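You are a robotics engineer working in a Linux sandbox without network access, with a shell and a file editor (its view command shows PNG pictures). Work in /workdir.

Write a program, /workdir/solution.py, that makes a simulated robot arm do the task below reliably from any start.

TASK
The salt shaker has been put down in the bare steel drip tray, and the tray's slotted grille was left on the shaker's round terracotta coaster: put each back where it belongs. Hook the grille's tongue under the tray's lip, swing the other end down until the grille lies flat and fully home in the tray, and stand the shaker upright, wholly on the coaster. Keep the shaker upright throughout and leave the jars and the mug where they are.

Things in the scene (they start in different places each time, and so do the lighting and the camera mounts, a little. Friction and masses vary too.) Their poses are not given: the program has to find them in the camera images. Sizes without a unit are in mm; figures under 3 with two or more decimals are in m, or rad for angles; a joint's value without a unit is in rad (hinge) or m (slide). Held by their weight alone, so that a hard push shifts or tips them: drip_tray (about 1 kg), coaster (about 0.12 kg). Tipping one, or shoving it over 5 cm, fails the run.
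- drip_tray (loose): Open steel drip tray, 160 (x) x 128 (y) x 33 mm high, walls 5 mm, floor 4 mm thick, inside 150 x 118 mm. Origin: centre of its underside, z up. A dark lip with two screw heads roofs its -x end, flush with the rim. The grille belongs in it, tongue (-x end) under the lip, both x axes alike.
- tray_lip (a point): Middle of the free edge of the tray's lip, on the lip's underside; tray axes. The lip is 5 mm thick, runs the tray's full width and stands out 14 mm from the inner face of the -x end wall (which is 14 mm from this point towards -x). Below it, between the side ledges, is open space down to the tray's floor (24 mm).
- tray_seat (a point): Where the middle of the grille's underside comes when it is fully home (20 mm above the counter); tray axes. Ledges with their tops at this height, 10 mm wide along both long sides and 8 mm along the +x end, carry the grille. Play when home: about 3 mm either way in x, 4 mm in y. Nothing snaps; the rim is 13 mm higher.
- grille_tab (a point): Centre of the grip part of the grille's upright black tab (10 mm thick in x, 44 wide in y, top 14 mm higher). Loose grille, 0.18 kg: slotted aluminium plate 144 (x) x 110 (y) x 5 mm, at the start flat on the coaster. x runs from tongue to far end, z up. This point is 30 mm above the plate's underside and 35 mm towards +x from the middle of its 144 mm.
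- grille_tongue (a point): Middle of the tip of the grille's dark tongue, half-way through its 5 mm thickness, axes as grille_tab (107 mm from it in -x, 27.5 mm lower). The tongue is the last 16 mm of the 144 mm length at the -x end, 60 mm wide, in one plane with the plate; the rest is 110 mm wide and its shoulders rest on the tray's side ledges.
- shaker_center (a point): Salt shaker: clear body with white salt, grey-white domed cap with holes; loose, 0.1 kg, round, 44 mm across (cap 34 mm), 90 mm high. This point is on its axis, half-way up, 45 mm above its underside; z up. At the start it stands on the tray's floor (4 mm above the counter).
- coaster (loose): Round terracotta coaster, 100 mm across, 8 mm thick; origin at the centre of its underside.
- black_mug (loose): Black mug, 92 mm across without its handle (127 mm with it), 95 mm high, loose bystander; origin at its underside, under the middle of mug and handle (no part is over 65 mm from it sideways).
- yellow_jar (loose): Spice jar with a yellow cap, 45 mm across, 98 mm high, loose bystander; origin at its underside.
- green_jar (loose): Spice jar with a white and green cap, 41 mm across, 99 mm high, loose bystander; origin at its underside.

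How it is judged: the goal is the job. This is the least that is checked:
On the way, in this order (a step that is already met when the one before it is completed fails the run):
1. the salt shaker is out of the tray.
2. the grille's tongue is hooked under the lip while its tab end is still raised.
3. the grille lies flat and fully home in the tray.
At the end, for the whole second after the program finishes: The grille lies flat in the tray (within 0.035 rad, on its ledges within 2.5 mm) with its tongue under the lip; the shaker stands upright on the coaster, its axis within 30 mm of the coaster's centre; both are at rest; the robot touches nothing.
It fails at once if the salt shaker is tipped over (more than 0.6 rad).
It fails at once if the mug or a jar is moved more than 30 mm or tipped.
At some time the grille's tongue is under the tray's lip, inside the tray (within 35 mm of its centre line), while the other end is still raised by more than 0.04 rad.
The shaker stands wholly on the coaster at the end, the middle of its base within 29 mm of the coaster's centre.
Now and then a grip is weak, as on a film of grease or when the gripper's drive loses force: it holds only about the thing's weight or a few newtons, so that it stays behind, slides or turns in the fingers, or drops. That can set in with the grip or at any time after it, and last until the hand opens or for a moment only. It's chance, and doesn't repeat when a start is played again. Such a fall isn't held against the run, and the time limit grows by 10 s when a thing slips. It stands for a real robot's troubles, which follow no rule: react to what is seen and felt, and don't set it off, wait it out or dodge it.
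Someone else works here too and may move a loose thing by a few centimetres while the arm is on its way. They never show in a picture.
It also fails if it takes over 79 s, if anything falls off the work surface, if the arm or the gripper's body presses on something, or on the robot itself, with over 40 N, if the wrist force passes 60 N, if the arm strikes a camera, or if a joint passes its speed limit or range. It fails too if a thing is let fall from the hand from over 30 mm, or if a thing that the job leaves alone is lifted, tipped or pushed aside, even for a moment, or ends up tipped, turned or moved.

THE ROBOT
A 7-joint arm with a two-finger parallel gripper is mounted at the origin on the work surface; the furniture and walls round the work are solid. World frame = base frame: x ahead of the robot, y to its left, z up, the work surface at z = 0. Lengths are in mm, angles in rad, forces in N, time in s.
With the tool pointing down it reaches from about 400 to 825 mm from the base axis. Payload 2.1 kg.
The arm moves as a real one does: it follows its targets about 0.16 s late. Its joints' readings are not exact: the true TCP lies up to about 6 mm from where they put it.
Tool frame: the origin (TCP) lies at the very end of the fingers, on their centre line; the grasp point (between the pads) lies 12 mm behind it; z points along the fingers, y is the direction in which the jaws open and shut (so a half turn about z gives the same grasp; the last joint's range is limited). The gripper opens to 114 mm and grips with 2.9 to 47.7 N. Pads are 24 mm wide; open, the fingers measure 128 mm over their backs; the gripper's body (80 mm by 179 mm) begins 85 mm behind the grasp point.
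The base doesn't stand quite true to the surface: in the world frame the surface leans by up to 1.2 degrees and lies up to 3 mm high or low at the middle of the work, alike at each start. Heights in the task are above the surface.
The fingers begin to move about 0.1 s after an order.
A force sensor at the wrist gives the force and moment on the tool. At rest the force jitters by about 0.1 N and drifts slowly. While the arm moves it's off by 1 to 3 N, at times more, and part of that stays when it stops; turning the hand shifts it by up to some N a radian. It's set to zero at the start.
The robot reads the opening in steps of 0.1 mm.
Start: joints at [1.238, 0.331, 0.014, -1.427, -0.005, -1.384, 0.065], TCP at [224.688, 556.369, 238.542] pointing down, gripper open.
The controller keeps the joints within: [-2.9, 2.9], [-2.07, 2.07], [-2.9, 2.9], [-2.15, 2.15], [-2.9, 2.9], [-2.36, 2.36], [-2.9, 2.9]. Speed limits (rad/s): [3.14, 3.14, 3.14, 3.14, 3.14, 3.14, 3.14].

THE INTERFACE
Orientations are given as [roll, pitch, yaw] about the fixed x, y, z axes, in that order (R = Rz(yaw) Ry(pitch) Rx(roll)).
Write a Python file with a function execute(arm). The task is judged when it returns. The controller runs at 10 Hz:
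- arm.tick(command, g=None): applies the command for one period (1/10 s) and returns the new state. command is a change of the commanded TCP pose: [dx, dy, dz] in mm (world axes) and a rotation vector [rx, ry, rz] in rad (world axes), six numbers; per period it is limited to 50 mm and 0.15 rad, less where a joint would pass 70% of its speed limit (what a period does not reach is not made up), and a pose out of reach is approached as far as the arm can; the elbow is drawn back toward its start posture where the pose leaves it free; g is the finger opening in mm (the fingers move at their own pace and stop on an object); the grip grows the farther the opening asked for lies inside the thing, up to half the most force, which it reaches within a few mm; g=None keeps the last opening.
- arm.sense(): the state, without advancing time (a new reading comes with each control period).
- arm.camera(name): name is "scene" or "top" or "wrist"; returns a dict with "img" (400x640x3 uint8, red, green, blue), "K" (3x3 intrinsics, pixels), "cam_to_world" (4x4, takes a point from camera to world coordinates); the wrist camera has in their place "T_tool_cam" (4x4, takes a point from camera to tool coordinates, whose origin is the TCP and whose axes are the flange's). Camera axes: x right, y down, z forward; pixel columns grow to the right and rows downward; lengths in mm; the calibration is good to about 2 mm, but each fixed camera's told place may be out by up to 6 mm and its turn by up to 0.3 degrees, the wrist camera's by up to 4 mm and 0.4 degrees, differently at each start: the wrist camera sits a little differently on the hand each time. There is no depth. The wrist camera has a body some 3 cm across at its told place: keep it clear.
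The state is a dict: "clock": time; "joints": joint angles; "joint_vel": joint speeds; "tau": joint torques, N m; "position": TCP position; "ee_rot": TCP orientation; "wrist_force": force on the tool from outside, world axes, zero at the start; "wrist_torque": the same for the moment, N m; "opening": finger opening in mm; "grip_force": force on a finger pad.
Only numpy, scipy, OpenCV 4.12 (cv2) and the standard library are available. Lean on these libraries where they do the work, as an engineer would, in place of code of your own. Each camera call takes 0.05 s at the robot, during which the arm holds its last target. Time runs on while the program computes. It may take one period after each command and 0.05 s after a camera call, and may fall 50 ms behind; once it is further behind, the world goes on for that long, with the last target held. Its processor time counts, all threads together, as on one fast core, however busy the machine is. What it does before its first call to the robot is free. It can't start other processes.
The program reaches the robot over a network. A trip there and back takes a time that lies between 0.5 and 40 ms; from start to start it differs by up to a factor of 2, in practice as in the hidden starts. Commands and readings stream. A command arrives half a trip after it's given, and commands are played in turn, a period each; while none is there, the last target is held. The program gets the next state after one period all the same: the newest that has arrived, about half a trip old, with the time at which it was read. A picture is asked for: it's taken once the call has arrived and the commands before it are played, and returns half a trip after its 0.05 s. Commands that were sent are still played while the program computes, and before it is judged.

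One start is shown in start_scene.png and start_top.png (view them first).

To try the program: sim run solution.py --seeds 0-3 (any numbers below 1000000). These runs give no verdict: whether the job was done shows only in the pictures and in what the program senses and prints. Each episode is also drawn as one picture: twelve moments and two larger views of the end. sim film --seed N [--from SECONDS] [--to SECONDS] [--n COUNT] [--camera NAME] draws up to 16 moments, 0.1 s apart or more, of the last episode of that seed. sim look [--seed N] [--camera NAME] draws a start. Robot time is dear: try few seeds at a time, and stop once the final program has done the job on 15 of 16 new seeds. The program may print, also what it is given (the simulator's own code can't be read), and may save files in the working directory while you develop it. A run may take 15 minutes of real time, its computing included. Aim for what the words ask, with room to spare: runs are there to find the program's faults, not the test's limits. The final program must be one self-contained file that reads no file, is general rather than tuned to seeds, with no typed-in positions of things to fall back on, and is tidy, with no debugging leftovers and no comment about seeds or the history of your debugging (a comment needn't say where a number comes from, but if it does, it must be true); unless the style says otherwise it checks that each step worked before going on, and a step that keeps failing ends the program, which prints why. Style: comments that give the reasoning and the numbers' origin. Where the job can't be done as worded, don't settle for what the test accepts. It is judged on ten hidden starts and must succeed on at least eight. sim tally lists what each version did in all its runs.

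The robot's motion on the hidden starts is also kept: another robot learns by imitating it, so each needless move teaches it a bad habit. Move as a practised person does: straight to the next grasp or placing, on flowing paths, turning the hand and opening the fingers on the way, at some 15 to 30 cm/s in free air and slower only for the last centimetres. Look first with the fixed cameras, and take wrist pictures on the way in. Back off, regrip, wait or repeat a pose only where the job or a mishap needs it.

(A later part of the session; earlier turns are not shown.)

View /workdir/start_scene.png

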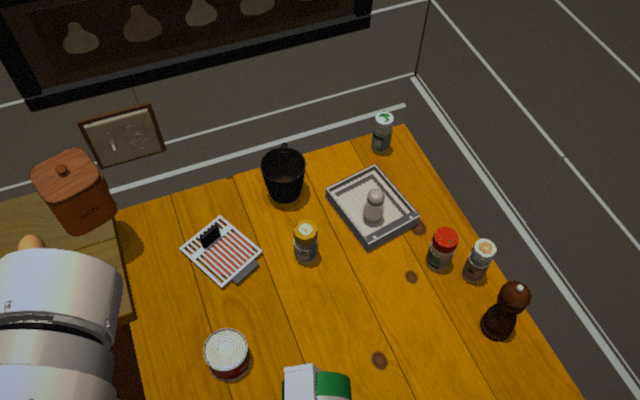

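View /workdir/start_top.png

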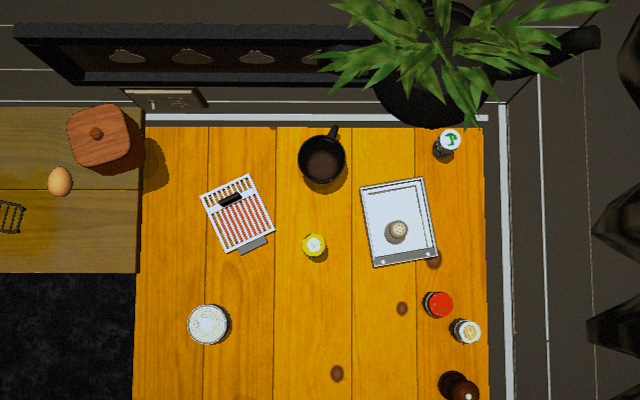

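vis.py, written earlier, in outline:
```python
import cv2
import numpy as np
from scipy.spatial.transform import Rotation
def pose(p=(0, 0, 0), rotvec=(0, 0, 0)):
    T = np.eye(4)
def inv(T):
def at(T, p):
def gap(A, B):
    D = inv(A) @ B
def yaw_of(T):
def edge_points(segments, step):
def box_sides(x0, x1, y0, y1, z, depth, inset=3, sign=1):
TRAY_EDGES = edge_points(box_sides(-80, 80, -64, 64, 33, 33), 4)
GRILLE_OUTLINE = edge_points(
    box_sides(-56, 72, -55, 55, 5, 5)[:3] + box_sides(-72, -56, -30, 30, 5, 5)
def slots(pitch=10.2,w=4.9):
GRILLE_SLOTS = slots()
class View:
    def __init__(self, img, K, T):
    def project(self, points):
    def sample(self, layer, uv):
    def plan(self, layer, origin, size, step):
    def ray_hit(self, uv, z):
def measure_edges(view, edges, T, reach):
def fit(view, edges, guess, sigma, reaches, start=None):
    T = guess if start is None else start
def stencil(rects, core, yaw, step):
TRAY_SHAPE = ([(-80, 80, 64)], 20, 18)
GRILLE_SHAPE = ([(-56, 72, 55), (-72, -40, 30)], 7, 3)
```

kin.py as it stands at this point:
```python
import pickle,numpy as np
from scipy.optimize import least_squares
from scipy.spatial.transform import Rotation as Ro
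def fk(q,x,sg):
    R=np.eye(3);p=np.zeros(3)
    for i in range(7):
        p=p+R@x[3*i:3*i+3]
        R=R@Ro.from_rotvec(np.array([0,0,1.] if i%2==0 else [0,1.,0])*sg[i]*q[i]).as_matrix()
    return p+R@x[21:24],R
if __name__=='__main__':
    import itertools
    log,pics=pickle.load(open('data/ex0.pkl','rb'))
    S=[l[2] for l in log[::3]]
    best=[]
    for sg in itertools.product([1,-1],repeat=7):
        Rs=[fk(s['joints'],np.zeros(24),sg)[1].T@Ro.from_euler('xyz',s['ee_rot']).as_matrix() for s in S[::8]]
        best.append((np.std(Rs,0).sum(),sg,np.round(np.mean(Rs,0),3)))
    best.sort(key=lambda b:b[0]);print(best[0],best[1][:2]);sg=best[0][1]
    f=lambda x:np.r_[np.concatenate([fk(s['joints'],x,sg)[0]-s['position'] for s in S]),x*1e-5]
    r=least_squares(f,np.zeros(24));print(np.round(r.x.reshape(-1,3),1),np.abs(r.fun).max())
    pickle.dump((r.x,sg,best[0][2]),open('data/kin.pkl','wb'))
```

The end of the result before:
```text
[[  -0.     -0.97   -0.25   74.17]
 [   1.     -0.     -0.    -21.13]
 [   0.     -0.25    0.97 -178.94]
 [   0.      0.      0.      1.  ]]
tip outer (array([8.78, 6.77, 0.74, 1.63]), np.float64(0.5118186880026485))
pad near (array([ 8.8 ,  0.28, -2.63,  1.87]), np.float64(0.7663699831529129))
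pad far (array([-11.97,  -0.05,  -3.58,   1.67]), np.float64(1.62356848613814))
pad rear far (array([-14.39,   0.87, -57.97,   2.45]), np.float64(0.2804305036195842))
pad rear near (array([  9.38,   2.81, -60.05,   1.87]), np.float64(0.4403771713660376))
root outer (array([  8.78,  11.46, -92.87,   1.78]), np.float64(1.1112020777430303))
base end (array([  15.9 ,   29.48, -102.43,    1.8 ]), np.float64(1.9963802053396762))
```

```bash
cd /workdir; cat > t3.py <<'E'
from vis import *
import pickle
ims=[];ims2=[]
for i in range(16):
    d=pickle.load(open(f'data/s{i}.pkl','rb'))
    v=View(d['top']['img'],d['top']['K'],d['top']['cam_to_world'])
    f=cv2.GaussianBlur(v.img.astype('f4'),(0,0),1)
    hue=(f[...,1]-f[...,2])/np.maximum(f[...,0]-f[...,2],8)
    o=pose([250,-450,0])
    P=lambda l:v.plan(l,o,(200,320),2)[::-1,::-1].T
    w=P(v.wood);h=P(hue);m=np.median(h[w>.7])
    ims.append(np.vstack([np.clip(w*200,0,255),np.clip((h-m)*400+128,0,255)*(w>.5)]).astype('u1'))
cv2.imwrite('pics/a.png',np.vstack([np.hstack(ims[k*6:k*6+6]) for k in range(2)]+[np.hstack(ims[10:16])]))
for i in range(16):
    d=pickle.load(open(f'data/s{i}.pkl','rb'))
    v=View(d['top']['img'],d['top']['K'],d['top']['cam_to_world'])
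    T,s=search(v,TRAY_SHAPE,[500,0,0],450,np.arange(-1.57,1.57,.17),4)
    T,q,n=fit(v,TRAY_EDGES,T,[30,30,.01,1e-4,1e-4,.3],(8,4,2))
    o=T@pose([-100,-80,33])
    w=v.plan(v.warm,o,(300,240),2/3);a=v.plan(v.img,o,(300,240),2/3)
    ims2.append(np.vstack([a[...,::-1],cv2.cvtColor(np.clip((w-np.median(w[60:180,60:240]))*1500+100,0,255).astype('u1'),8)]))
cv2.imwrite('pics/b.png',np.vstack([np.hstack(ims2[k*6:k*6+6]) for k in range(2)]+[np.hstack(ims2[10:16])]))
E
python3 t3.py
```

View /workdir/pics/a.png

View /workdir/pics/b.png

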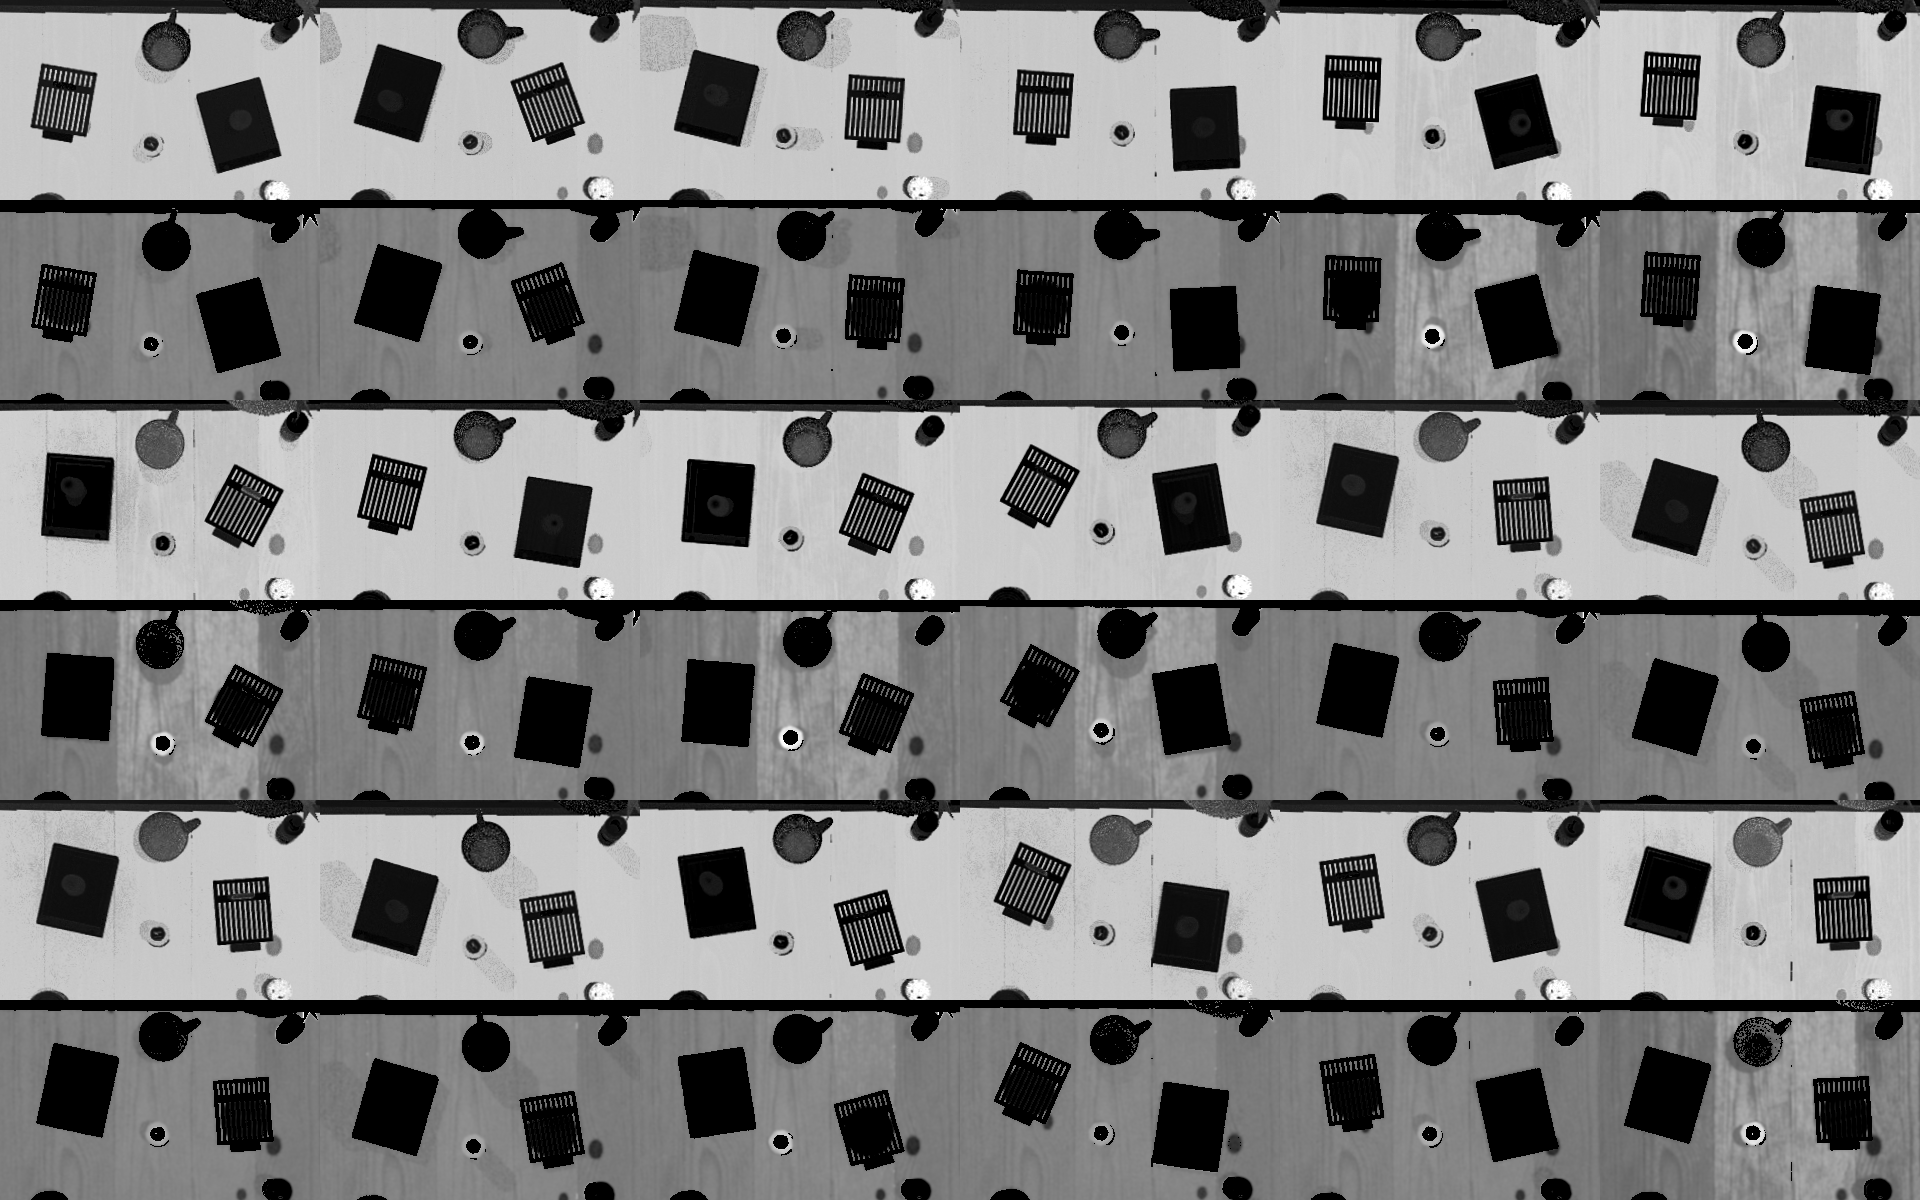

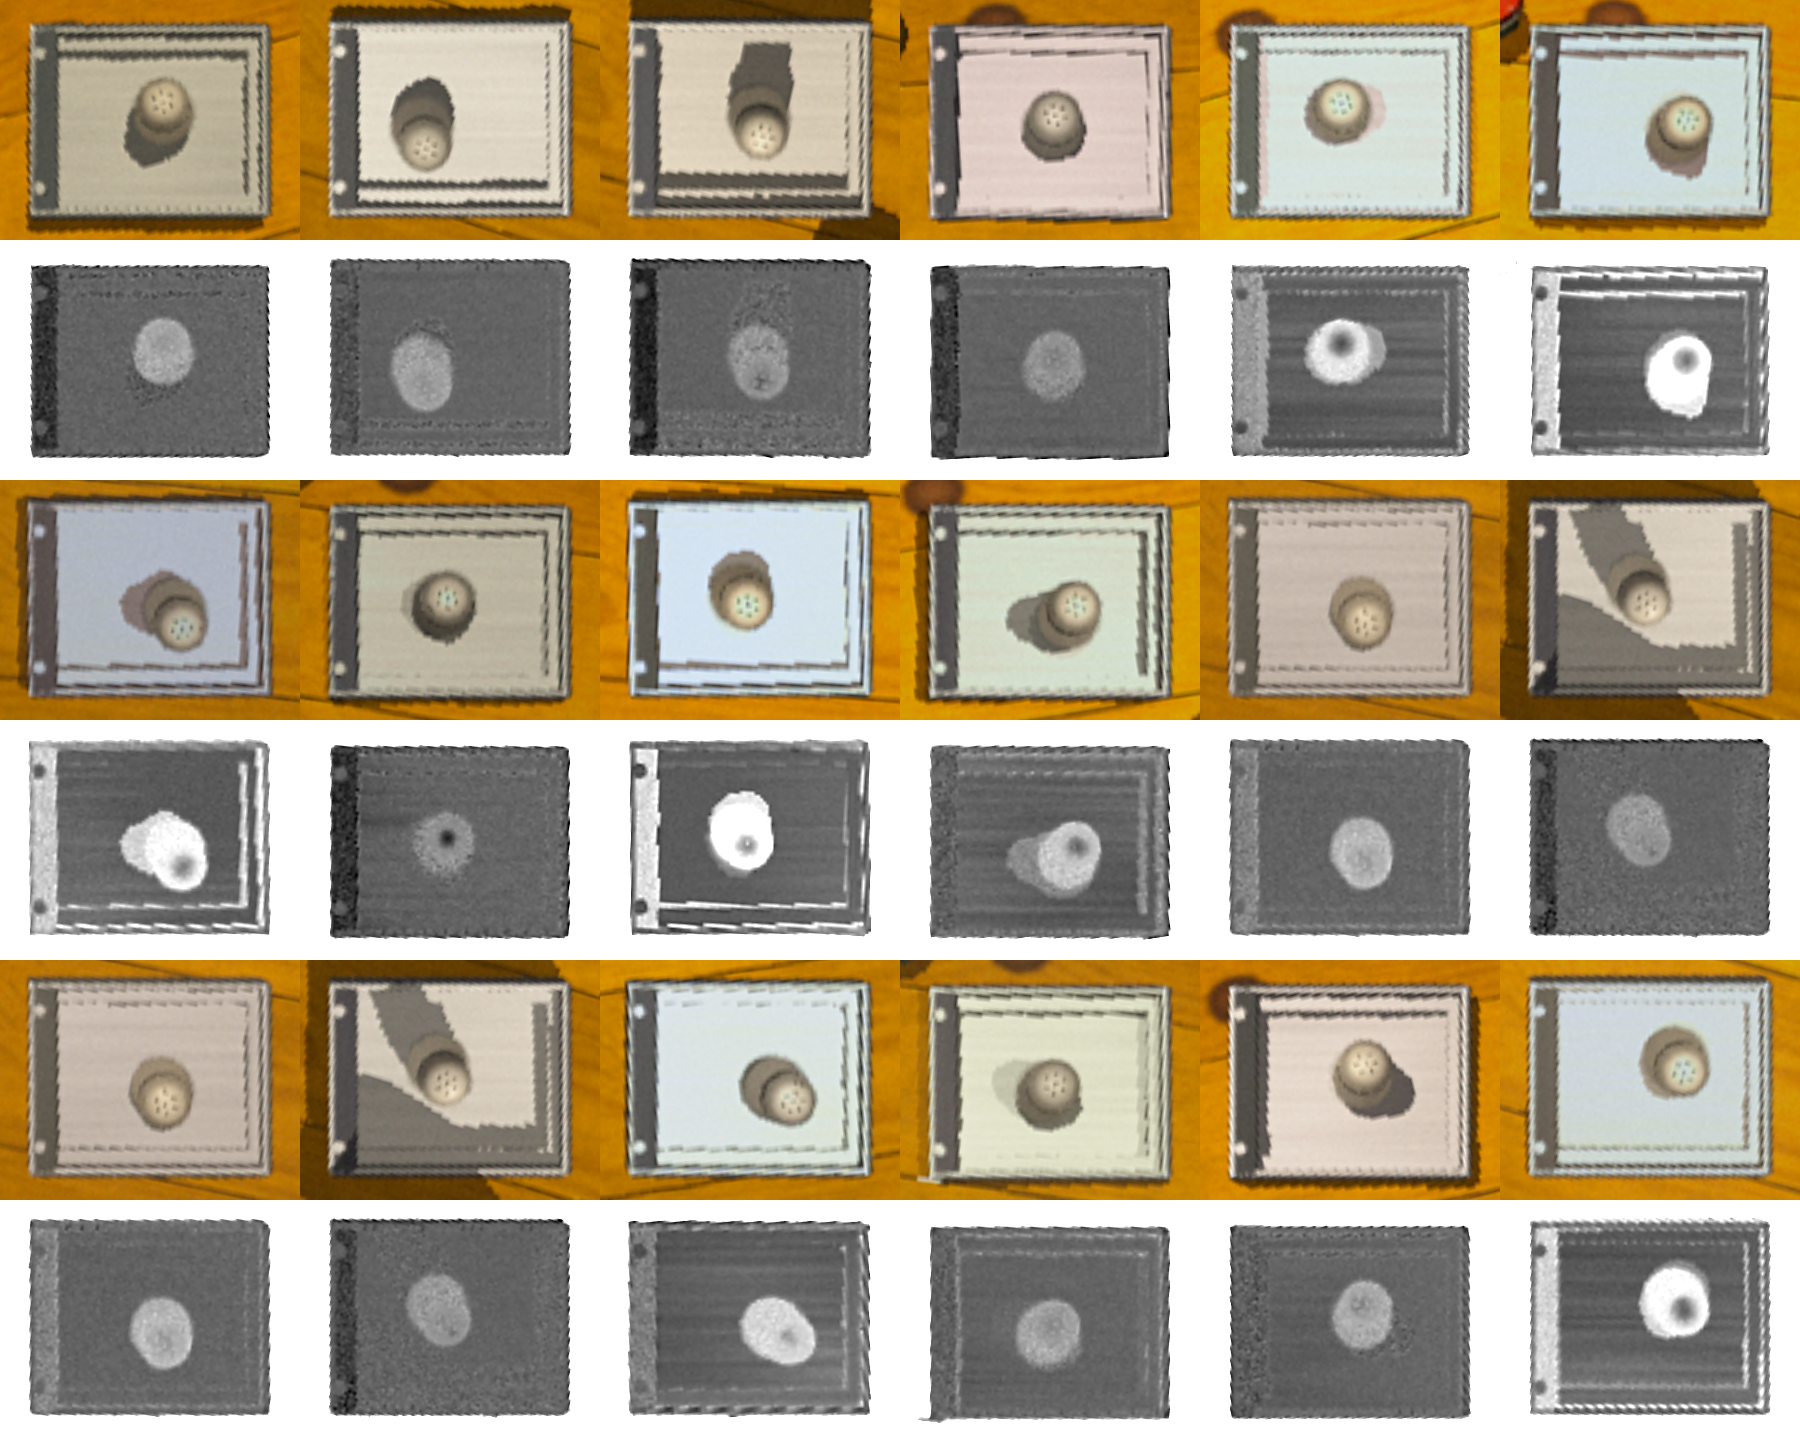

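```bash
cd /workdir; cat > solution.py <<'E'
import cv2
import numpy as np
from scipy.spatial import cKDTree
from scipy.spatial.transform import Rotation

cv2.setNumThreads(1)

PERIOD = 0.1
START_TCP = (224.688, 556.369, 238.542)
WRIST = 340.0
NEAREST = 412.0
FAST, SLOW, CREEP = 270.0, 110.0, 18.0
ACCEL = 600.0
LEVER = 190.0
TOUCH = 2.0
CLEAR = 125.0

SHAKER_HEIGHT, SHAKER_RADIUS = 90.0, 22.0
SHAKER_GRIP = 52.0
HOLE_RING = 5.8
SHAKER_OPEN, TAB_OPEN = 76.0, 44.0


class Mishap(Exception):
    pass


def pose(p=(0, 0, 0), rotvec=(0, 0, 0)):
    T = np.eye(4)
    T[:3, :3] = Rotation.from_rotvec(rotvec).as_matrix()
    T[:3, 3] = p
    return T


inv = np.linalg.inv
norm = np.linalg.norm


def at(T, p):
    return np.asarray(p, float) @ T[:3, :3].T + T[:3, 3]


def gap(A, B):
    D = inv(A) @ B
    return np.r_[D[:3, 3], Rotation.from_matrix(D[:3, :3]).as_rotvec()]


def yaw_of(T):
    return np.arctan2(T[1, 0], T[0, 0])


def wrap(angle):
    return (angle + np.pi) % (2 * np.pi) - np.pi


def raised(T, dz):
    return pose((0, 0, dz)) @ T


def at_height(T, z):
    return raised(T, z - T[2, 3])


def pointing_down(p, yaw, lean=0.0):
    return pose(p, (0, 0, yaw)) @ pose(rotvec=(np.pi, 0, 0)) @ pose(rotvec=(0, -lean, 0))


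def tool_pose(state):
    return pose(state["position"], Rotation.from_euler("xyz", state["ee_rot"]).as_rotvec())


def edge_points(segments, step):
    rows = []
    for a, b, out, depth in segments:
        a, b = np.array(a, float), np.array(b, float)
        n = max(1, int(norm(b - a) / step))
        rows += [np.r_[a + u * (b - a), (b - a) / norm(b - a), out, depth] for u in (np.arange(n) + 0.5) / n]
    return np.array(rows)


def box_sides(x0, x1, y0, y1, z, depth, inset=3, sign=1):
    return [((x0 + inset, y0, z), (x1 - inset, y0, z), (0, -sign, 0), depth),
            ((x0 + inset, y1, z), (x1 - inset, y1, z), (0, sign, 0), depth),
            ((x0, y0 + inset, z), (x0, y1 - inset, z), (-sign, 0, 0), depth),
            ((x1, y0 + inset, z), (x1, y1 - inset, z), (sign, 0, 0), depth)]


def box_corners(xs, ys, zs):
    return np.array([(x, y, z) for x in xs for y in ys for z in zs], float)


TRAY_EDGES = edge_points(box_sides(-80, 80, -64, 64, 33, 33), 4)
GRILLE_OUTLINE = edge_points(
    [side for i, side in enumerate(box_sides(-56, 72, -55, 55, 5, 5)) if i != 2]
    + box_sides(-72, -56, -30, 30, 5, 5)[:3]
    + [((-56, 33 * s, 5), (-56, 53 * s, 5), (-1, 0, 0), 5) for s in (-1, 1)], 4)
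GRILLE_SLOTS = edge_points(
    [side for y in (np.arange(10) - 4.5) * 10.12 for x0, x1 in ((-49.5, 28), (42, 65.5))
     for side in box_sides(x0, x1, y - 2.35, y + 2.35, 5, 5, inset=2, sign=-1)], 18)
GRILLE_EDGES = np.r_[GRILLE_OUTLINE, GRILLE_SLOTS]
TRAY_SHAPE = ([(-80, 80, 64)], 20, 18)
GRILLE_SHAPE = ([(-56, 72, 55), (-72, -40, 30)], 7, 3)
GRILLE_SOLIDS = [box_corners((-57, 73), (-56, 56), (0, 5)), box_corners((-73, -56), (-31, 31), (0, 5))]
SHAKER_SOLID = np.array([(24 * np.cos(a), 24 * np.sin(a), z) for a in np.arange(12) * np.pi / 6 for z in (0, 90)])


def finger_edges(opening):
    segments = []
    for s in (-1, 1):
        y = s * opening / 2
        segments += [((11.5, y + s * 6.9, -3), (11.5, y + s * 11.0, -85), (0, s, 0), 0),
                     ((9, y, -1), (-9, y, -1), (0, -s, 0), 0),
                     ((-11.5, y, -4), (-11.5, y, -54), (0, -s, 0), 0)]
    return edge_points(segments, 2.5)


def hand_solids(opening):
    solids = []
    for s in (-1, 1):
        y = opening / 2
        finger = np.r_[box_corners((-13, 13), (y - 1, y + 8), (1,)), box_corners((-13, 13), (y - 1, y + 13), (-95,))]
        solids += [finger * (1, s, 1), box_corners((-18, 20), (y - 2, y + 33), (-90, -125)) * (1, s, 1)]
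    return solids


class View:
    def __init__(self, img, K, T):
        self.img, self.K, self.T = img, np.asarray(K, float), np.asarray(T, float)
        r, self.green, self.blue = cv2.split(img.astype(np.float32))
        self.light = r + self.green + self.blue
        self.tint = r - self.blue
        warm = self.tint / (self.light + 15)
        coarse = warm[::4, ::4]
        self.wood = warm / (np.median(coarse[coarse > 0.22]) if (coarse > 0.22).any() else 1)
        self.clear = np.ones(img.shape[:2], np.float32)

    def project(self, points):
        p = at(inv(self.T), points) @ self.K.T
        return p[..., :2] / np.maximum(p[..., 2:], 1)

    def on_level(self, uv, z):
        rays = np.c_[uv, np.ones(len(uv))] @ inv(self.K).T @ self.T[:3, :3].T
        return self.T[:3, 3] + rays * (z - self.T[2, 3]) / rays[:, 2:]

    def hide(self, T, solids):
        for solid in solids:
            cv2.fillConvexPoly(self.clear, cv2.convexHull(self.project(at(T, solid)).round().astype(np.int32)), 0)

    @staticmethod
    def sample(layer, uv):
        uv = uv.astype(np.float32)
        return cv2.remap(layer, uv.reshape(len(uv), -1, 2), None, cv2.INTER_LINEAR).reshape(uv.shape[:-1])

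    def plan(self, layer, centre, half, step):
        corner = centre @ pose((-half * step, -half * step, 0))
        H = self.K @ (inv(self.T) @ corner)[:3, [0, 1, 3]] @ np.diag([step, step, 1])
        return cv2.warpPerspective(layer, H, (2 * half + 1,) * 2, flags=cv2.INTER_LINEAR | cv2.WARP_INVERSE_MAP)

    def redness(self):
        hue = cv2.blur(self.green - self.blue, (3, 3)) / np.maximum(cv2.blur(self.tint, (3, 3)), 8)
        return np.median(hue[::4, ::4][self.wood[::4, ::4] > 0.8]) - hue


def measure_edges(view, edges, T, reach):
    eye = at(inv(T), view.T[:3, 3])
    p, tangent, out = edges[:, :3].copy(), edges[:, 3:6], edges[:, 6:9]
    p[:, 2] -= edges[:, 9] * (np.sum((eye - p) * out, 1) > 0)
    uv, ahead, aside = view.project(at(T, np.stack([p, p + tangent, p + out])))
    normal = (ahead - uv) @ [[0, 1], [-1, 0]]
    normal *= (np.sign(np.sum(normal * (aside - uv), 1)) / (norm(normal, axis=1) + 1e-9))[:, None]
    t = np.arange(-reach - 1, reach + 1.01, 0.5)
    line = uv[:, None] + t[:, None] * normal[:, None]
    clear = view.sample(view.clear, line) > 0.99
    seen = clear[:, len(t) // 2]
    wood = view.sample(view.wood, line)
    rise = (wood[:, 4:] - wood[:, :-4]) * (clear[:, 4:] & clear[:, :-4])
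    t = t[2:-2]
    best = np.argmax(np.minimum(rise, 0.7) * (1 - 0.4 * np.abs(t) / reach) + 0.1 * rise, 1)
    found = rise[np.arange(len(p)), best] > 0.25
    across = t[best, None] + np.arange(-2, 2.01, 0.5)
    tint = view.sample(view.tint, uv[:, None] + across[..., None] * normal[:, None])
    share = np.clip((tint - tint[:, :1]) / np.maximum(tint[:, -1:] - tint[:, :1], 5), 0, 1)
    return p, normal, t[best] + 2.25 - 0.5 * share.sum(1), found, seen


def fit(view, edges, guess, sigma, reaches, start=None):
    T = guess if start is None else start
    prior = np.diag(1 / np.square(sigma))
    for reach in reaches:
        p, normal, offset, found, seen = measure_edges(view, edges, T, reach)
        C = inv(view.T) @ T
        q = at(C, p)
        slope = np.c_[normal, -np.sum(normal * q[:, :2], 1) / q[:, 2]] * (view.K[0, 0] / q[:, 2:]) @ C[:3, :3]
        J = np.c_[slope, np.cross(p, slope)]
        away, step = gap(guess, T), np.zeros(6)
        for scale in np.maximum(reach / np.array([1, 2, 4, 6]), 0.7):
            w = found / (1 + ((offset - J @ step) / scale) ** 2) ** 2 / max(scale, 1.0) ** 2
            step = np.linalg.solve(J.T * w @ J + prior, J.T * w @ offset - prior @ away)
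        T = T @ pose(step[:3], step[3:])
    good = np.sum(found & (np.abs(offset - J @ step) < 1.2))
    return T, good / max(seen.sum(), 0.3 * len(p))


def grid(half, step):
    return np.meshgrid(*[np.arange(-half, half + 1) * step] * 2)


def best_match(plan, stencil, step):
    scores = cv2.matchTemplate(plan.astype(np.float32), stencil.astype(np.float32), cv2.TM_CCORR)
    _, score, _, cell = cv2.minMaxLoc(scores)
    return score, np.r_[(np.array(cell) - len(scores) // 2) * step, 0]


def search(view, shape, centre, span, yaws, step=4.0):
    rects, core, height = shape
    half = int(120 / step)
    plan = view.plan((np.clip(view.wood, 0, 1) - 0.5) * view.clear, raised(pose(centre), height),
                     half + int(span / step), step)
    matches = []
    for yaw in yaws:
        x, y = grid(half, step)
        x, y = np.cos(yaw) * x + np.sin(yaw) * y, np.abs(np.cos(yaw) * y - np.sin(yaw) * x)
        out = np.min([np.maximum(np.maximum(x0 - x, x - x1), y - w) for x0, x1, w in rects], 0)
        inside, ring = (out < 0) & (out > -core), (out > 0) & (out < 12)
        matches.append(best_match(plan, ring / ring.sum() - inside / inside.sum(), step) + (yaw,))
    _, shift, yaw = max(matches, key=lambda match: match[0])
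    return pose(centre + shift, (0, 0, yaw))


def disc_stencil(radius, ring, step):
    r = np.hypot(*grid(int((radius + ring) / step), step))
    inside, outside = r < radius, (r > radius) & (r < radius + ring)
    return inside / inside.sum() - outside / outside.sum()


def find_holes(view, near, span):
    light = np.log(view.light + 20)
    size = view.K[0, 0] / at(inv(view.T), near)[2]
    fine = cv2.GaussianBlur(light, (0, 0), 0.3 * size)
    width = 2 * int(1.5 * size) + 3
    dots = cv2.morphologyEx(fine, cv2.MORPH_BLACKHAT, np.ones((width, width), np.uint8)) * view.clear
    v, u = np.nonzero((dots > 0.1) & (dots == cv2.dilate(dots, np.ones((5, 5), np.uint8))))
    uv = np.c_[u, v]
    uv = uv[norm(view.on_level(uv, near[2]) - near, axis=1) < span]
    if len(uv) < 7:
        return None
    around = np.stack(grid(1, 1), -1).reshape(-1, 2)
    weight = view.sample(dots, uv[:, None] + around) ** 2
    p = view.on_level(uv + weight @ around / weight.sum(1, keepdims=True), near[2])
    ring = p[cKDTree(p).query(p, 7)[1][:, 1:]] - p[:, None]
    ring = ring[..., 0] + 1j * ring[..., 1]
    radius = np.abs(ring).mean(1)
    regular = np.abs(np.mean((ring / (np.abs(ring) + 1e-9)) ** 6, 1))
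    error = (np.abs(ring).std(1) + np.abs(ring.mean(1))) / radius + 0.3 * (1 - regular)
    error[np.abs(radius / HOLE_RING - 1) > 0.3] = np.inf
    i = np.argmin(error)
    if error[i] > 0.4:
        return None
    return p[i] + [ring[i].mean().real * 0.8, ring[i].mean().imag * 0.8, 0], radius[i]


def find_coaster(view, near, span):
    clay = np.clip(view.redness() / 0.25, 0, 1) * (view.wood > 0.45)
    plan = view.plan((clay - 0.5) * view.clear, pose(near), int((span + 62) / 2), 2.0)
    score, shift = best_match(plan, disc_stencil(50, 12, 2.0), 2.0)
    return near + shift if score > 0.4 else None


class Hand:
    def __init__(self, arm):
        self.arm = arm
        self.state = arm.sense()
        self.target = pointing_down(START_TCP, yaw_of(tool_pose(self.state)))
        self.velocity = np.zeros(6)
        self.mount = np.eye(4)
        self.watch = None

    @property
    def now(self):
        return tool_pose(self.state)

    def step(self, T, opening=None):
        move = np.r_[T[:3, 3] - self.target[:3, 3],
                     Rotation.from_matrix(T[:3, :3] @ self.target[:3, :3].T).as_rotvec()]
        self.state = self.arm.tick(move, opening)
        self.target, self.velocity = T, move * np.repeat([1, LEVER], 3) / PERIOD
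        if self.watch:
            self.watch()

    def path(self, vias, speed, end_speed=0.0):
        origin = self.target[:3, :3]
        points = [np.r_[T[:3, 3], LEVER * Rotation.from_matrix(T[:3, :3] @ origin.T).as_rotvec()]
                  for T in [self.target] + [via[0] for via in vias]]
        radii = [via[1] for via in vias]
        lead = min(0.15 * norm(self.velocity), 0.3 * norm(points[1] - points[0]))
        if lead > 2:
            points.insert(1, points[0] + lead * self.velocity / norm(self.velocity))
            radii.insert(0, lead)
        line, u = [points[0]], np.linspace(0, 1, 25)[:, None]
        for i in range(1, len(points) - 1):
            back, on = line[-1] - points[i], points[i + 1] - points[i]
            a = back * min(1, radii[i - 1] / (norm(back) + 1e-9))
            b = on * min(0.6, radii[i - 1] / (norm(on) + 1e-9))
            line += list(points[i] + (1 - u) ** 2 * a + u ** 2 * b)
        line = np.array(line + [points[-1]])
        along = np.r_[0, np.cumsum(norm(np.diff(line, axis=0), axis=1) + 1e-6)]
        s, ds = np.linspace(0, along[-1], max(int(along[-1] / 2), 8), retstep=True)
        line = np.stack([np.interp(s, along, column) for column in line.T], 1)
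        bend = norm(np.gradient(np.gradient(line, ds, axis=0), ds, axis=0), axis=1)
        v2 = np.minimum(speed ** 2, 1.5 * ACCEL / (bend + 1e-9))
        v2[0], v2[-1] = norm(self.velocity) ** 2, end_speed ** 2
        v2 = np.minimum.accumulate(v2 - 2 * ACCEL * s) + 2 * ACCEL * s
        v2 = np.minimum.accumulate((v2 + 1.4 * ACCEL * s)[::-1])[::-1] - 1.4 * ACCEL * s
        v = np.sqrt(np.maximum(v2, 0))
        t = np.r_[0, np.cumsum(2 * ds / (v[1:] + v[:-1] + 1e-9))]
        ticks = np.interp(np.linspace(0, t[-1], int(t[-1] / PERIOD + 0.8) + 1)[1:], t, s)
        for x in ticks:
            row = [np.interp(x, s, column) for column in line.T]
            T = pose(row[:3], np.array(row[3:]) / LEVER)
            T[:3, :3] = T[:3, :3] @ origin
            yield T, s[-1] - x

    def glide(self, vias, speed=FAST, opening=None, until=None, end_speed=0.0):
        for T, left in self.path(vias, speed, end_speed):
            self.step(T, opening)
            if until is not None and until(left):
                return True
        self.velocity *= end_speed / (norm(self.velocity) + 1e-9)
        return False

    def hold(self, opening=None):
        self.step(self.target, opening)

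    def look(self, calibrate=False):
        before = self.state
        shot = self.arm.camera("wrist")
        self.state = after = self.arm.sense()
        share = np.clip(1 - 0.05 / max(after["clock"] - before["clock"], 0.05), 0, 1)
        move = gap(tool_pose(before), tool_pose(after)) * share
        tool = tool_pose(before) @ pose(move[:3], move[3:])
        view = View(shot["img"], shot["K"], shot["T_tool_cam"])
        opening = before["opening"] + share * (after["opening"] - before["opening"])
        if calibrate:
            seen, share = fit(view, finger_edges(opening), np.eye(4), (2.5, 2.5, 2.5, 0.002, 0.002, 0.002),
                              (8, 4, 2), start=inv(self.mount))
            print('mount', gap(np.eye(4), seen).round(3), round(share, 2))
            if share > 0.5:
                self.mount = inv(seen)
        view.T = tool @ self.mount @ view.T
        view.tool = tool
        view.hide(tool, hand_solids(opening))
        view.clear[int(view.project(at(tool, (40, 0, -140)))[1]) - 8:] = 0
        return view

    def work_fingers(self, opening):
        for i in range(20):
            last = self.state["opening"]
            self.hold(opening)
            if i >= 2 and abs(self.state["opening"] - last) < 0.5:
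                break

    def release(self, opening, loose):
        self.watch = None
        for _ in range(15):
            self.hold(opening)
            if self.state["opening"] > loose:
                return
        raise Mishap("the fingers did not open")

    def set_down(self, goal, margin):
        base = self.state["wrist_force"][2]
        touched = self.glide([(raised(goal, -margin), 0)], CREEP,
                             until=lambda left: self.state["wrist_force"][2] - base > TOUCH)
        if touched:
            self.step(at_height(self.target, self.now[2, 3]))
        self.velocity *= 0
        return touched


def fmt(T):
    return np.r_[T[:3, 3], np.degrees(Rotation.from_matrix(T[:3, :3]).as_euler('xyz'))].round(1)


class Job:
    def __init__(self, arm):
        self.hand = Hand(arm)
        shot = arm.camera("top")
        self.top = top = View(shot["img"], shot["K"], shot["cam_to_world"])
        flat = (30, 30, 3, 1e-3, 1e-3, 0.3)
        middle = np.array([550.0, 0, 0])
        tray = search(top, TRAY_SHAPE, middle, 450, np.arange(0, np.pi, 0.17), 5)
        tray, tray_share = fit(top, TRAY_EDGES, tray, flat, (8, 4, 2))
        grille = search(top, GRILLE_SHAPE, middle + (0, 0, 8), 450, np.arange(0, 2 * np.pi, 0.17), 5)
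        self.grille, grille_share = fit(top, GRILLE_OUTLINE, grille, flat, (8, 4, 2))
        if min(tray_share, grille_share) < 0.5:
            raise Mishap("the top camera does not show the tray and the grille")
        ends = top.sample(top.light, top.project(at(tray, [[(x, y, 33) for y in range(-36, 37, 6)] for x in (-69, 69)])))
        self.tray = tray if ends[0].mean() < ends[1].mean() else tray @ pose(rotvec=(0, 0, np.pi))
        level = self.tray @ pose((0, 0, 55))
        plan = top.plan(top.wood, level, 26, 2.0)
        plan = np.clip(plan - np.median(plan), -0.08, 0.08)
        self.shaker = at(level, best_match(plan, disc_stencil(20, 4, 2.0), 2.0)[1] - (0, 0, 51))
        self.coaster = self.grille[:3, 3].copy()
        taken = ((cv2.blur(top.wood, (3, 3)) < 0.75) | (top.redness() > 0.2)).astype(np.uint8)
        top.hide(self.tray, [box_corners((-86, 86), (-70, 70), (0, 33))])
        top.hide(self.grille, [box_corners((-78, 78), (-61, 61), (0, 5))])
        self.free = (1 - cv2.morphologyEx(taken * (top.clear > 0), cv2.MORPH_OPEN, np.ones((3, 3), np.uint8)))
        self.room = cv2.distanceTransform(self.free.astype(np.uint8), cv2.DIST_L2, 5) * top.T[2, 3] / top.K[0, 0]
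        self.top_shift = np.zeros(3)
        print('top', fmt(self.tray), fmt(self.grille), self.shaker.round(1))

    def room_at(self, points):
        return self.top.sample(self.room, self.top.project(points + self.top_shift)) - 8

    def track(self, view, shape, edges, T, sigma):
        best, share = fit(view, edges, T, sigma, (14, 7, 3, 2))
        if share < 0.7:
            start = search(view, shape, T[:3, 3], 70, yaw_of(T) + np.arange(-3, 4) * 0.12)
            again, again_share = fit(view, edges, T, sigma, (14, 7, 3, 2), start)
            if again_share > share:
                best, share = again, again_share
        print('   track', round(self.hand.state['clock'], 1), 'T' if shape is TRAY_SHAPE else 'G', fmt(best), round(share, 2))
        return best if share > 0.55 else None

    def see_tray(self, view, firm=False):
        sigma = (30, 30, 0.3, 0.001, 0.001, 0.2) if firm else (30, 30, 4, 0.006, 0.006, 0.2)
        tray = self.track(view, TRAY_SHAPE, TRAY_EDGES, self.tray, sigma)
        if tray is not None:
            self.tray = tray
        return tray is not None

    def see_grille(self, view):
        sigma = (30, 30, 5, 0.02, 0.02, 0.2)
        grille = self.track(view, GRILLE_SHAPE, GRILLE_OUTLINE, self.grille, sigma)
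        if grille is not None:
            self.grille, _ = fit(view, GRILLE_EDGES, self.grille, sigma, (2, 2), grille)
        return grille is not None

    def see_shaker(self, view):
        cap = find_holes(view, self.shaker + (0, 0, SHAKER_HEIGHT), 80)
        print('   holes', round(self.hand.state['clock'], 1), cap)
        if cap is not None:
            self.shaker = cap[0] - (0, 0, SHAKER_HEIGHT)
        return cap is not None

    def see_coaster(self, view):
        coaster = find_coaster(view, self.coaster, 70)
        print('   coaster', coaster)
        if coaster is not None:
            self.coaster = coaster
        return coaster is not None

    def route(self, goal, height):
        here = self.hand.target
        vias = []
        if here[2, 3] < height - 20:
            vias.append((at_height(here, height), 45))
        a, b = here[:2, 3], goal[:2, 3]
        if norm(a - b) > 450:
            half = gap(here, goal) / 2
            middle = here @ pose(half[:3], half[3:])
            middle[:2, 3] *= (norm(a) + norm(b)) / 2 / norm(middle[:2, 3])
            vias.append((at_height(middle, max(here[2, 3], height)), 400))
        return vias + [(at_height(goal, height), 70), (goal, 0)]

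    def reach_for(self, name, grasp, see, opening, straddle, height):
        hand = self.hand
        hand.glide(self.route(grasp(), height), until=lambda left: left < straddle + 110)
        see(hand.look(calibrate=self.first))
        hand.glide([(raised(grasp(), straddle), 15), (grasp(), 0)], 170, opening, until=lambda left: left < straddle + 8)
        if not see(hand.look()):
            raise Mishap(f"the {name} is not where it was")
        for _ in range(3):
            goal = grasp()
            above = hand.target[2, 3] - goal[2, 3]
            aside = norm(hand.target[:2, 3] - goal[:2, 3])
            vias = [(raised(goal, above * (0.9 if aside > 8 else 0.5)), 10), (goal, 0)] if above > 15 else [(goal, 0)]
            hand.glide(vias, SLOW, opening)
            hand.hold()
            if not see(hand.look()):
                raise Mishap(f"the {name} is not between the fingers")
            print('   arrival', gap(grasp(), hand.now).round(3))
            if norm((grasp() - hand.target)[:2, 3]) < 3:
                return
        raise Mishap(f"the hand does not line up with the {name}")

    def shaker_grasp(self, foot, lean):
        return pointing_down(foot + (0, 0, SHAKER_GRIP), np.arctan2(foot[1], foot[0]), lean) @ pose((0, 0, 12))

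    def parking_spot(self):
        x, y = grid(40, 6.0)
        spots = np.c_[x.ravel(), y.ravel(), np.zeros(x.size)] + (self.tray[:3, 3] + self.coaster - (0, 0, 8)) / 2
        spots = spots[norm(spots[:, :2], axis=1) > NEAREST + 10]
        room = self.room_at(spots[:, None])[:, 0]
        for T, half in ((self.tray, (80, 64)), (self.grille, (72, 55))):
            room = np.minimum(room, norm(np.maximum(np.abs(at(inv(T), spots)[:, :2]) - half, 0), axis=1) - 15)
        u = np.linspace(0, 1, 16)[:, None, None]
        lanes = np.min([self.room_at(spots + u * (end - spots)).min(0) for end in (self.shaker, self.coaster)], 0)
        length = norm(spots - self.shaker, axis=1) + norm(spots - self.coaster, axis=1)
        i = np.argmax(np.minimum(room, 70) + 0.5 * np.minimum(lanes, 55) - 0.1 * length)
        print('park', spots[i].round(1), room[i], lanes[i])
        if room[i] < SHAKER_RADIUS + 15:
            raise Mishap("there is no room to park the shaker")
        return spots[i]

    def take_shaker(self, see, lean):
        hand = self.hand
        self.reach_for("shaker", lambda: self.shaker_grasp(self.shaker, lean), see, SHAKER_OPEN, 62,
                       self.tray[2, 3] + (175 if self.first else 140))
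        hand.work_fingers(25)
        print('closed', hand.state['opening'], hand.state['grip_force'])
        return inv(hand.now) @ pose(self.shaker)

    def carry_shaker(self, held, aim, lean, clear, see=None):
        hand = self.hand
        goal = self.shaker_grasp(aim(), lean)
        lift = clear - self.shaker[2]
        top = hand.target[2, 3] + lift
        vias = [(at_height(hand.target, top), 14), (at_height(goal, top), 40), (raised(goal, 7), 0)]
        hand.glide(vias, 200, until=lambda left: left < 60, end_speed=CREEP)
        view = hand.look()
        print('   in hand', find_holes(view, at(view.tool @ held, (0, 0, 90)), 40), at(view.tool @ held, (0, 0, 90)))
        if see:
            view.hide(view.tool @ held, [SHAKER_SOLID])
            see(view)
        goal = self.shaker_grasp(aim(), lean)
        hand.glide([(raised(goal, 18), 15), (raised(goal, 6), 0)], SLOW, end_speed=CREEP)
        touched = hand.set_down(goal, 8)
        print('touched', touched, hand.now[2, 3] - goal[2, 3])
        hand.release(SHAKER_OPEN, 60)
        self.shaker = at(hand.now @ held, (0, 0, 0))

    def park_shaker(self):
        def see(view):
            if self.see_tray(view):
                self.shaker[2] = at(self.tray, (0, 0, 4))[2]
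            return self.see_shaker(view)

        self.first = True
        lean = max(0.0, (NEAREST + 15 - norm(self.shaker[:2])) / WRIST)
        before = self.tray[:3, 3].copy()
        held = self.take_shaker(see, lean)
        self.first = False
        spot = self.parking_spot()
        self.carry_shaker(held, lambda: spot, lean, self.tray[2, 3] + 33 + 18)

    def tab_grasp(self, side):
        return self.grille @ pointing_down((35, 0, 18), side * np.pi / 2)

    def in_tray(self, x, z, tilt):
        return self.tray @ pose((x, 0, z), (0, -tilt, 0)) @ pose((56, 0, 0))

    def fit_grille(self):
        hand = self.hand
        side = -1
        self.reach_for("grille", lambda: self.tab_grasp(side), self.see_grille, TAB_OPEN, 40, self.tray[2, 3] + CLEAR + 5)
        self.coaster = self.grille[:3, 3].copy()
        hand.work_fingers(0)
        print('closed', hand.state['opening'], hand.state['grip_force'])
        held = inv(hand.now) @ self.grille

        def see_held(view, held):
            seen, share = fit(view, GRILLE_OUTLINE, view.tool @ held, (5, 5, 5, 0.05, 0.05, 0.05), (10, 5, 2))
            seen, share = fit(view, GRILLE_EDGES, view.tool @ held, (5, 5, 5, 0.05, 0.05, 0.05), (2, 2), seen)
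            print('   held', fmt(inv(view.tool) @ seen), round(share, 2))
            return inv(view.tool) @ seen

        tilt = np.clip((norm(at(self.tray, (35, 0, 0))[:2]) - NEAREST) / WRIST, 0.14, 0.2)
        height = self.tray[2, 3] + CLEAR + 30
        start = hand.target[2, 3]
        hand.glide(self.route(self.in_tray(-38, 45, tilt) @ inv(held), height), until=lambda left: hand.target[2, 3] > start + 45)
        held = see_held(hand.look(), held)
        hand.glide(self.route(self.in_tray(-38, 45, tilt) @ inv(held), height), until=lambda left: left < 70)
        for z in (45, None):
            view = hand.look()
            see_held(view, held)
            view.hide(view.tool @ held, GRILLE_SOLIDS)
            self.see_tray(view, firm=True)
            if z:
                hand.glide([(self.in_tray(-38, z, tilt) @ inv(held), 0)], SLOW + 40, end_speed=30)
        vias = [(self.in_tray(-38, 36, tilt), 4), (self.in_tray(-38, 22.3, tilt), 4), (self.in_tray(-56, 21.8, tilt), 3)]
        hand.glide([(G @ inv(held), r) for G, r in vias], 40)
        hand.hold()
        hand.look()
        hand.glide([(self.in_tray(-56, 21.5, 0) @ inv(held), 0)], 60, end_speed=CREEP)
        goal = self.in_tray(-56, 20, 0) @ inv(held)
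        touched = hand.set_down(goal, 4)
        print('touched', touched, fmt(inv(self.tray) @ hand.now @ held))
        hand.release(SHAKER_OPEN, 25)
        start = hand.target[2, 3]
        hand.glide([(raised(hand.target, 100), 0)], until=lambda left: left < 70, end_speed=FAST)
        hand.look()

    def return_shaker(self):
        def see(view):
            self.see_coaster(view)
            return self.see_shaker(view)

        lean = max(0.0, (NEAREST + 15 - min(norm(self.shaker[:2]), norm(self.coaster[:2]))) / WRIST)
        held = self.take_shaker(see, lean)
        self.carry_shaker(held, lambda: self.coaster, lean, self.coaster[2] + 20, self.see_coaster)
        self.hand.glide([(raised(self.hand.target, 80), 0)])
        self.hand.look()


def execute(arm):
    try:
        job = Job(arm)
        job.park_shaker()
        job.fit_grille()
        job.return_shaker()
    except Mishap as why:
        print("Stopped:", why)
E
cat > wrapper.txt <<'E'

_execute = execute
class _Log:
    def __init__(s, arm): s.arm=arm; s.log=[]; s.pics=[]
    def tick(s,c,g=None):
        st=s.arm.tick(c,g); s.log.append((np.array(c),g,st)); return st
    def sense(s): return s.arm.sense()
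    def camera(s,n):
        a=s.arm.sense(); c=s.arm.camera(n); s.pics.append((n,len(s.log),a,c,s.arm.sense())); return c
def execute(arm):
    import pickle,time,traceback
    np.set_printoptions(suppress=True,precision=2,linewidth=200)
    L=_Log(arm)
    try: _execute(L)
    except Exception: print(traceback.format_exc())
    f='/workdir/data/run_%d.pkl'%(time.time()*1e6%1e12)
    pickle.dump((L.log,L.pics),open(f,'wb')); print('LOG',f)
E
cat > go.sh <<'E'
#!/bin/bash
# usage: go.sh seeds [extra]
cd /workdir; cat solution.py $2 wrapper.txt > dev.py; sim run dev.py --seeds $1 > out.txt 2>&1
python3 - <<'P'
import re,os
seed=None
for l in open('/workdir/out.txt'):
    m=re.match(r'seed (\d+):',l)
    if m: seed=m.group(1)
    m=re.search(r'LOG (\S+)',l)
    if m: os.replace(m.group(1),f'/workdir/data/r{seed}.pkl')
    else: print(l,end='')
P
E
chmod +x go.sh
cat > t4.py <<'E'
from solution import *
import pickle,time
np.set_printoptions(precision=2,suppress=True,linewidth=200)
class A:
    def __init__(s,d): s.d=d
    def sense(s): return s.d['state']
    def camera(s,n): return s.d[n]
for i in range(16):
    t=time.process_time();j=Job(A(pickle.load(open(f'data/s{i}.pkl','rb'))));t1=time.process_time();j.parking_spot();print(t1-t,time.process_time()-t1,at(inv(j.tray),j.shaker))
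log,pics=pickle.load(open('data/ex0.pkl','rb'))
class B:
    def sense(s): s.k+=1; return s.p[3] if s.k==0 else s.p[5]
    def camera(s,n): return s.p[4]
b=B();b.k=-1;b.p=pics[0];h=Hand(b)
for p in pics[3:]:
    if p[0]!='wrist':continue
    b.p=p;h.state=p[3];t=time.process_time();v=h.look(True);t1=time.process_time()
    print(p[1],p[5]['opening'],find_holes(v,np.array([430,40,102.]),80),t1-t,time.process_time()-t1)
E
python3 t4.py
```

```text
top [ 396.5 -285.5    6.4    0.    -0.    15.4] [438.8  59.8  12.    0.   -0.   -9.8] [ 405.3 -287.2   10.4]
park [447.6 -82.8   5.2] 64.31762213305223 56.17376008857721
0.057530846999999996 0.0085119010000001 [ 8. -4.  4.]
top [459.3  28.5   7.   -0.   -0.  -16.9] [ 435.7 -268.2    9.7   -0.    -0.    20.1] [444.9  43.3  11. ]
park [ 453.5 -119.8    4.4] 63.24834214890444 65.34299414951748
0.04834954399999991 0.008333064000000112 [-18.  10.   4.]
top [449.   30.9   6.7  -0.    0.  -14.2] [ 422.  -279.2   10.9   -0.    -0.    -4.1] [450.9  22.2  10.7]
park [ 453.5 -148.1    4.8] 62.98517024322098 52.37795873519094
0.04413222399999994 0.010608370000000145 [ 4. -8.  4.]
top [ 390.3 -298.4    5.9    0.    -0.     2.9] [431.4  20.4  11.4   0.   -0.   -4. ] [ 392.1 -294.3    9.9]
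park [ 464.9 -157.     4.7] 57.99752923190121 52.668188842599136
0.04980828000000015 0.008457407999999944 [2. 4. 4.]
top [ 403.4 -280.9    3.8    0.    -0.    14.5] [461.7  42.8  10.3   0.   -0.   -2.7] [ 392.3 -285.8    7.8]
park [462.5 -89.    3. ] 61.63856047660519 48.19122160177336
0.049936871999999966 0.00789043300000003 [-12.  -2.   4.]
top [ 386.5 -294.5    2.8    0.     0.    -7.5] [467.2  46.5   9.2   0.   -0.   -4. ] [ 407.2 -275.1    6.8]
park [ 438.8 -154.     2. ] 64.8349813692419 55.895754896058534
0.059712948999999904 0.007930867000000008 [18. 22.  4.]
top [452.   28.6   5.9  -0.    0.   -4. ] [ 428.9 -294.2   10.4   -0.    -0.   -28.1] [470.6  37.3   9.9]
park [ 446.4 -108.8    4.2] 56.46240237930843 55.30695668780772
0.051470187000000056 0.008516171999999989 [18. 10.  4.]
top [ 402.4 -275.2    5.6    0.     0.    -9.3] [454.9  44.1  11.4   0.   -0.  -13.9] [ 396.9 -272.2    9.6]
park [452.7 -97.5   4.5] 68.06541709529179 55.98740133773831
0.04353778399999997 0.008257669999999884 [-6.  2.  4.]
top [439.3  28.9   4.3  -0.    0.   -4.6] [ 414.2 -279.7    9.5   -0.    -0.   -22. ] [430.   13.6   8.3]
park [ 456.7 -107.4    2.9] 54.26850610676318 54.155083224224846
0.043848734 0.007828390999999879 [ -8. -16.   4.]
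top [ 427.5 -271.2    5.8    0.     0.     9.3] [467.3  30.2  12.4   0.   -0.  -28.4] [ 438.1 -261.4    9.8]
park [ 465.4 -120.5    5.1] 56.36002905542885 53.433602615220664
0.042869029 0.010018330999999936 [12.  8.  4.]
top [464.8  29.    6.   -0.    0.  -12.2] [ 417.6 -295.9    9.2   -0.     0.     4.1] [470.7  27.7  10. ]
park [ 459.2 -157.5    3.6] 59.141353834717606 54.61971601254142
0.05005022400000003 0.008606764999999905 [6. 0. 4.]
top [431.9  33.9   5.9  -0.   -0.  -16.2] [ 386.4 -276.4   10.2   -0.     0.     9.4] [417.8  21.3   9.9]
park [ 439.2 -121.2    4.1] 58.275561568299025 55.755291628818604
0.045840353 0.008652472999999938 [-10. -16.   4.]
top [460.   30.6   4.3  -0.    0.    8.8] [ 384.4 -270.2    9.3   -0.    -0.    15.8] [469.9  32.1   8.3]
park [ 446.2 -119.8    2.8] 62.14433366048209 59.897313205853976
0.049385981999999995 0.007641841999999954 [10. -0.  4.]
top [ 392.9 -271.7    4.4   -0.    -0.    -8.4] [473.4  44.4  12.2   0.   -0.  -24.1] [ 391.8 -265.5    8.4]
park [ 451.2 -143.7    4.3] 56.17956819207063 51.351795824001314
0.04670843300000005 0.008624509999999974 [-2.  6.  4.]
top [ 415.8 -282.     6.     0.     0.    12.5] [459.2  41.4  11.5   0.   -0.    8.6] [ 421.7 -280.7   10. ]
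park [ 455.5 -132.3    4.7] 52.894839072218666 50.161912243703654
0.058685294 0.010594133999999977 [ 6. -0.  4.]
top [455.2  48.3   5.9  -0.   -0.  -15.7] [ 420.3 -296.     9.1   -0.     0.     3.1] [465.5  18.4   9.9]
park [ 449.7 -165.8    3.5] 57.71404237110961 46.00324864699424
0.06405198000000012 0.010933894999999971 [ 18. -26.   4.]
mount [-1.84  1.72 -2.18  0.    0.   -0.  ] 0.76
rest 113.52000000000001 (array([436.39,  44.92, 102.  ]), np.float64(5.9356915024814425)) 0.013316703999999735 0.00461131700000017
mount [-1.89  1.78 -1.9   0.    0.   -0.  ] 0.82
rest 113.52000000000001 (array([437.12,  42.67, 102.  ]), np.float64(5.920786826510508)) 0.011527812999999831 0.004236694000000263
mount [-1.56  2.41  0.32  0.    0.   -0.  ] 0.38
rest 40.04 (array([438.04,  41.93, 102.  ]), np.float64(5.86027410235704)) 0.00821238500000021 0.003820848999999793
mount [-1.96  1.95 -1.31  0.    0.   -0.  ] 0.68
mv 113.52000000000001 None 0.007664027000000129 0.0033447329999996
mount [-1.98  1.87 -1.69  0.    0.   -0.  ] 0.74
mv 113.52000000000001 None 0.007834543000000416 0.0028671529999999557
mount [-1.71  1.73 -2.    0.    0.   -0.  ] 0.7
mv 113.52000000000001 None 0.007951330000000034 0.002835998999999756
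mount [-1.81  1.68 -1.86  0.    0.   -0.  ] 0.77
mv 113.52000000000001 None 0.007676164000000263 0.0027078480000000127
mount [-1.86  1.69 -1.72  0.    0.   -0.  ] 0.8
rest 113.52000000000001 None 0.007601681000000138 0.0027853329999998344
mount [-1.86  1.72 -1.61  0.    0.   -0.  ] 0.83
mv 113.52000000000001 None 0.008057752999999668 0.0026690620000002774
mount [-1.88  1.73 -1.63  0.    0.   -0.  ] 0.81
mv 113.52000000000001 None 0.007946103000000093 0.0026883199999998553
mount [-1.92  1.76 -1.58  0.    0.   -0.  ] 0.79
mv 113.52000000000001 None 0.009354512000000259 0.0029334949999997306
mount [-1.95  1.95 -1.08  0.    0.   -0.  ] 0.76
rest 113.52000000000001 None 0.007865006999999924 0.0026805229999999902
mount [-1.59  1.21 -1.64 -0.   -0.   -0.  ] 0.58
rest 10.01 None 0.007454230000000006 0.002797610000000006
mount [-2.01  1.69 -2.15  0.    0.   -0.  ] 0.81
rest 69.96000000000001 None 0.007779389000000414 0.003287205999999987
mount [-2.06  1.67 -2.24  0.    0.   -0.  ] 0.68
rest 69.96000000000001 (array([436.6 ,  47.62, 102.  ]), np.float64(5.973996514548126)) 0.007595262000000158 0.003534919999999886
mount [-2.04  1.71 -1.83  0.    0.   -0.  ] 0.79
rest 69.96000000000001 (array([436.57,  49.51, 102.  ]), np.float64(5.889912478802056)) 0.007491541999999907 0.0038428520000000077
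mount [-2.08  1.76 -1.58  0.    0.   -0.  ] 0.77
rest 69.96000000000001 (array([435.88,  49.77, 102.  ]), np.float64(5.881238164022384)) 0.007250205000000065 0.0035335000000000782
```

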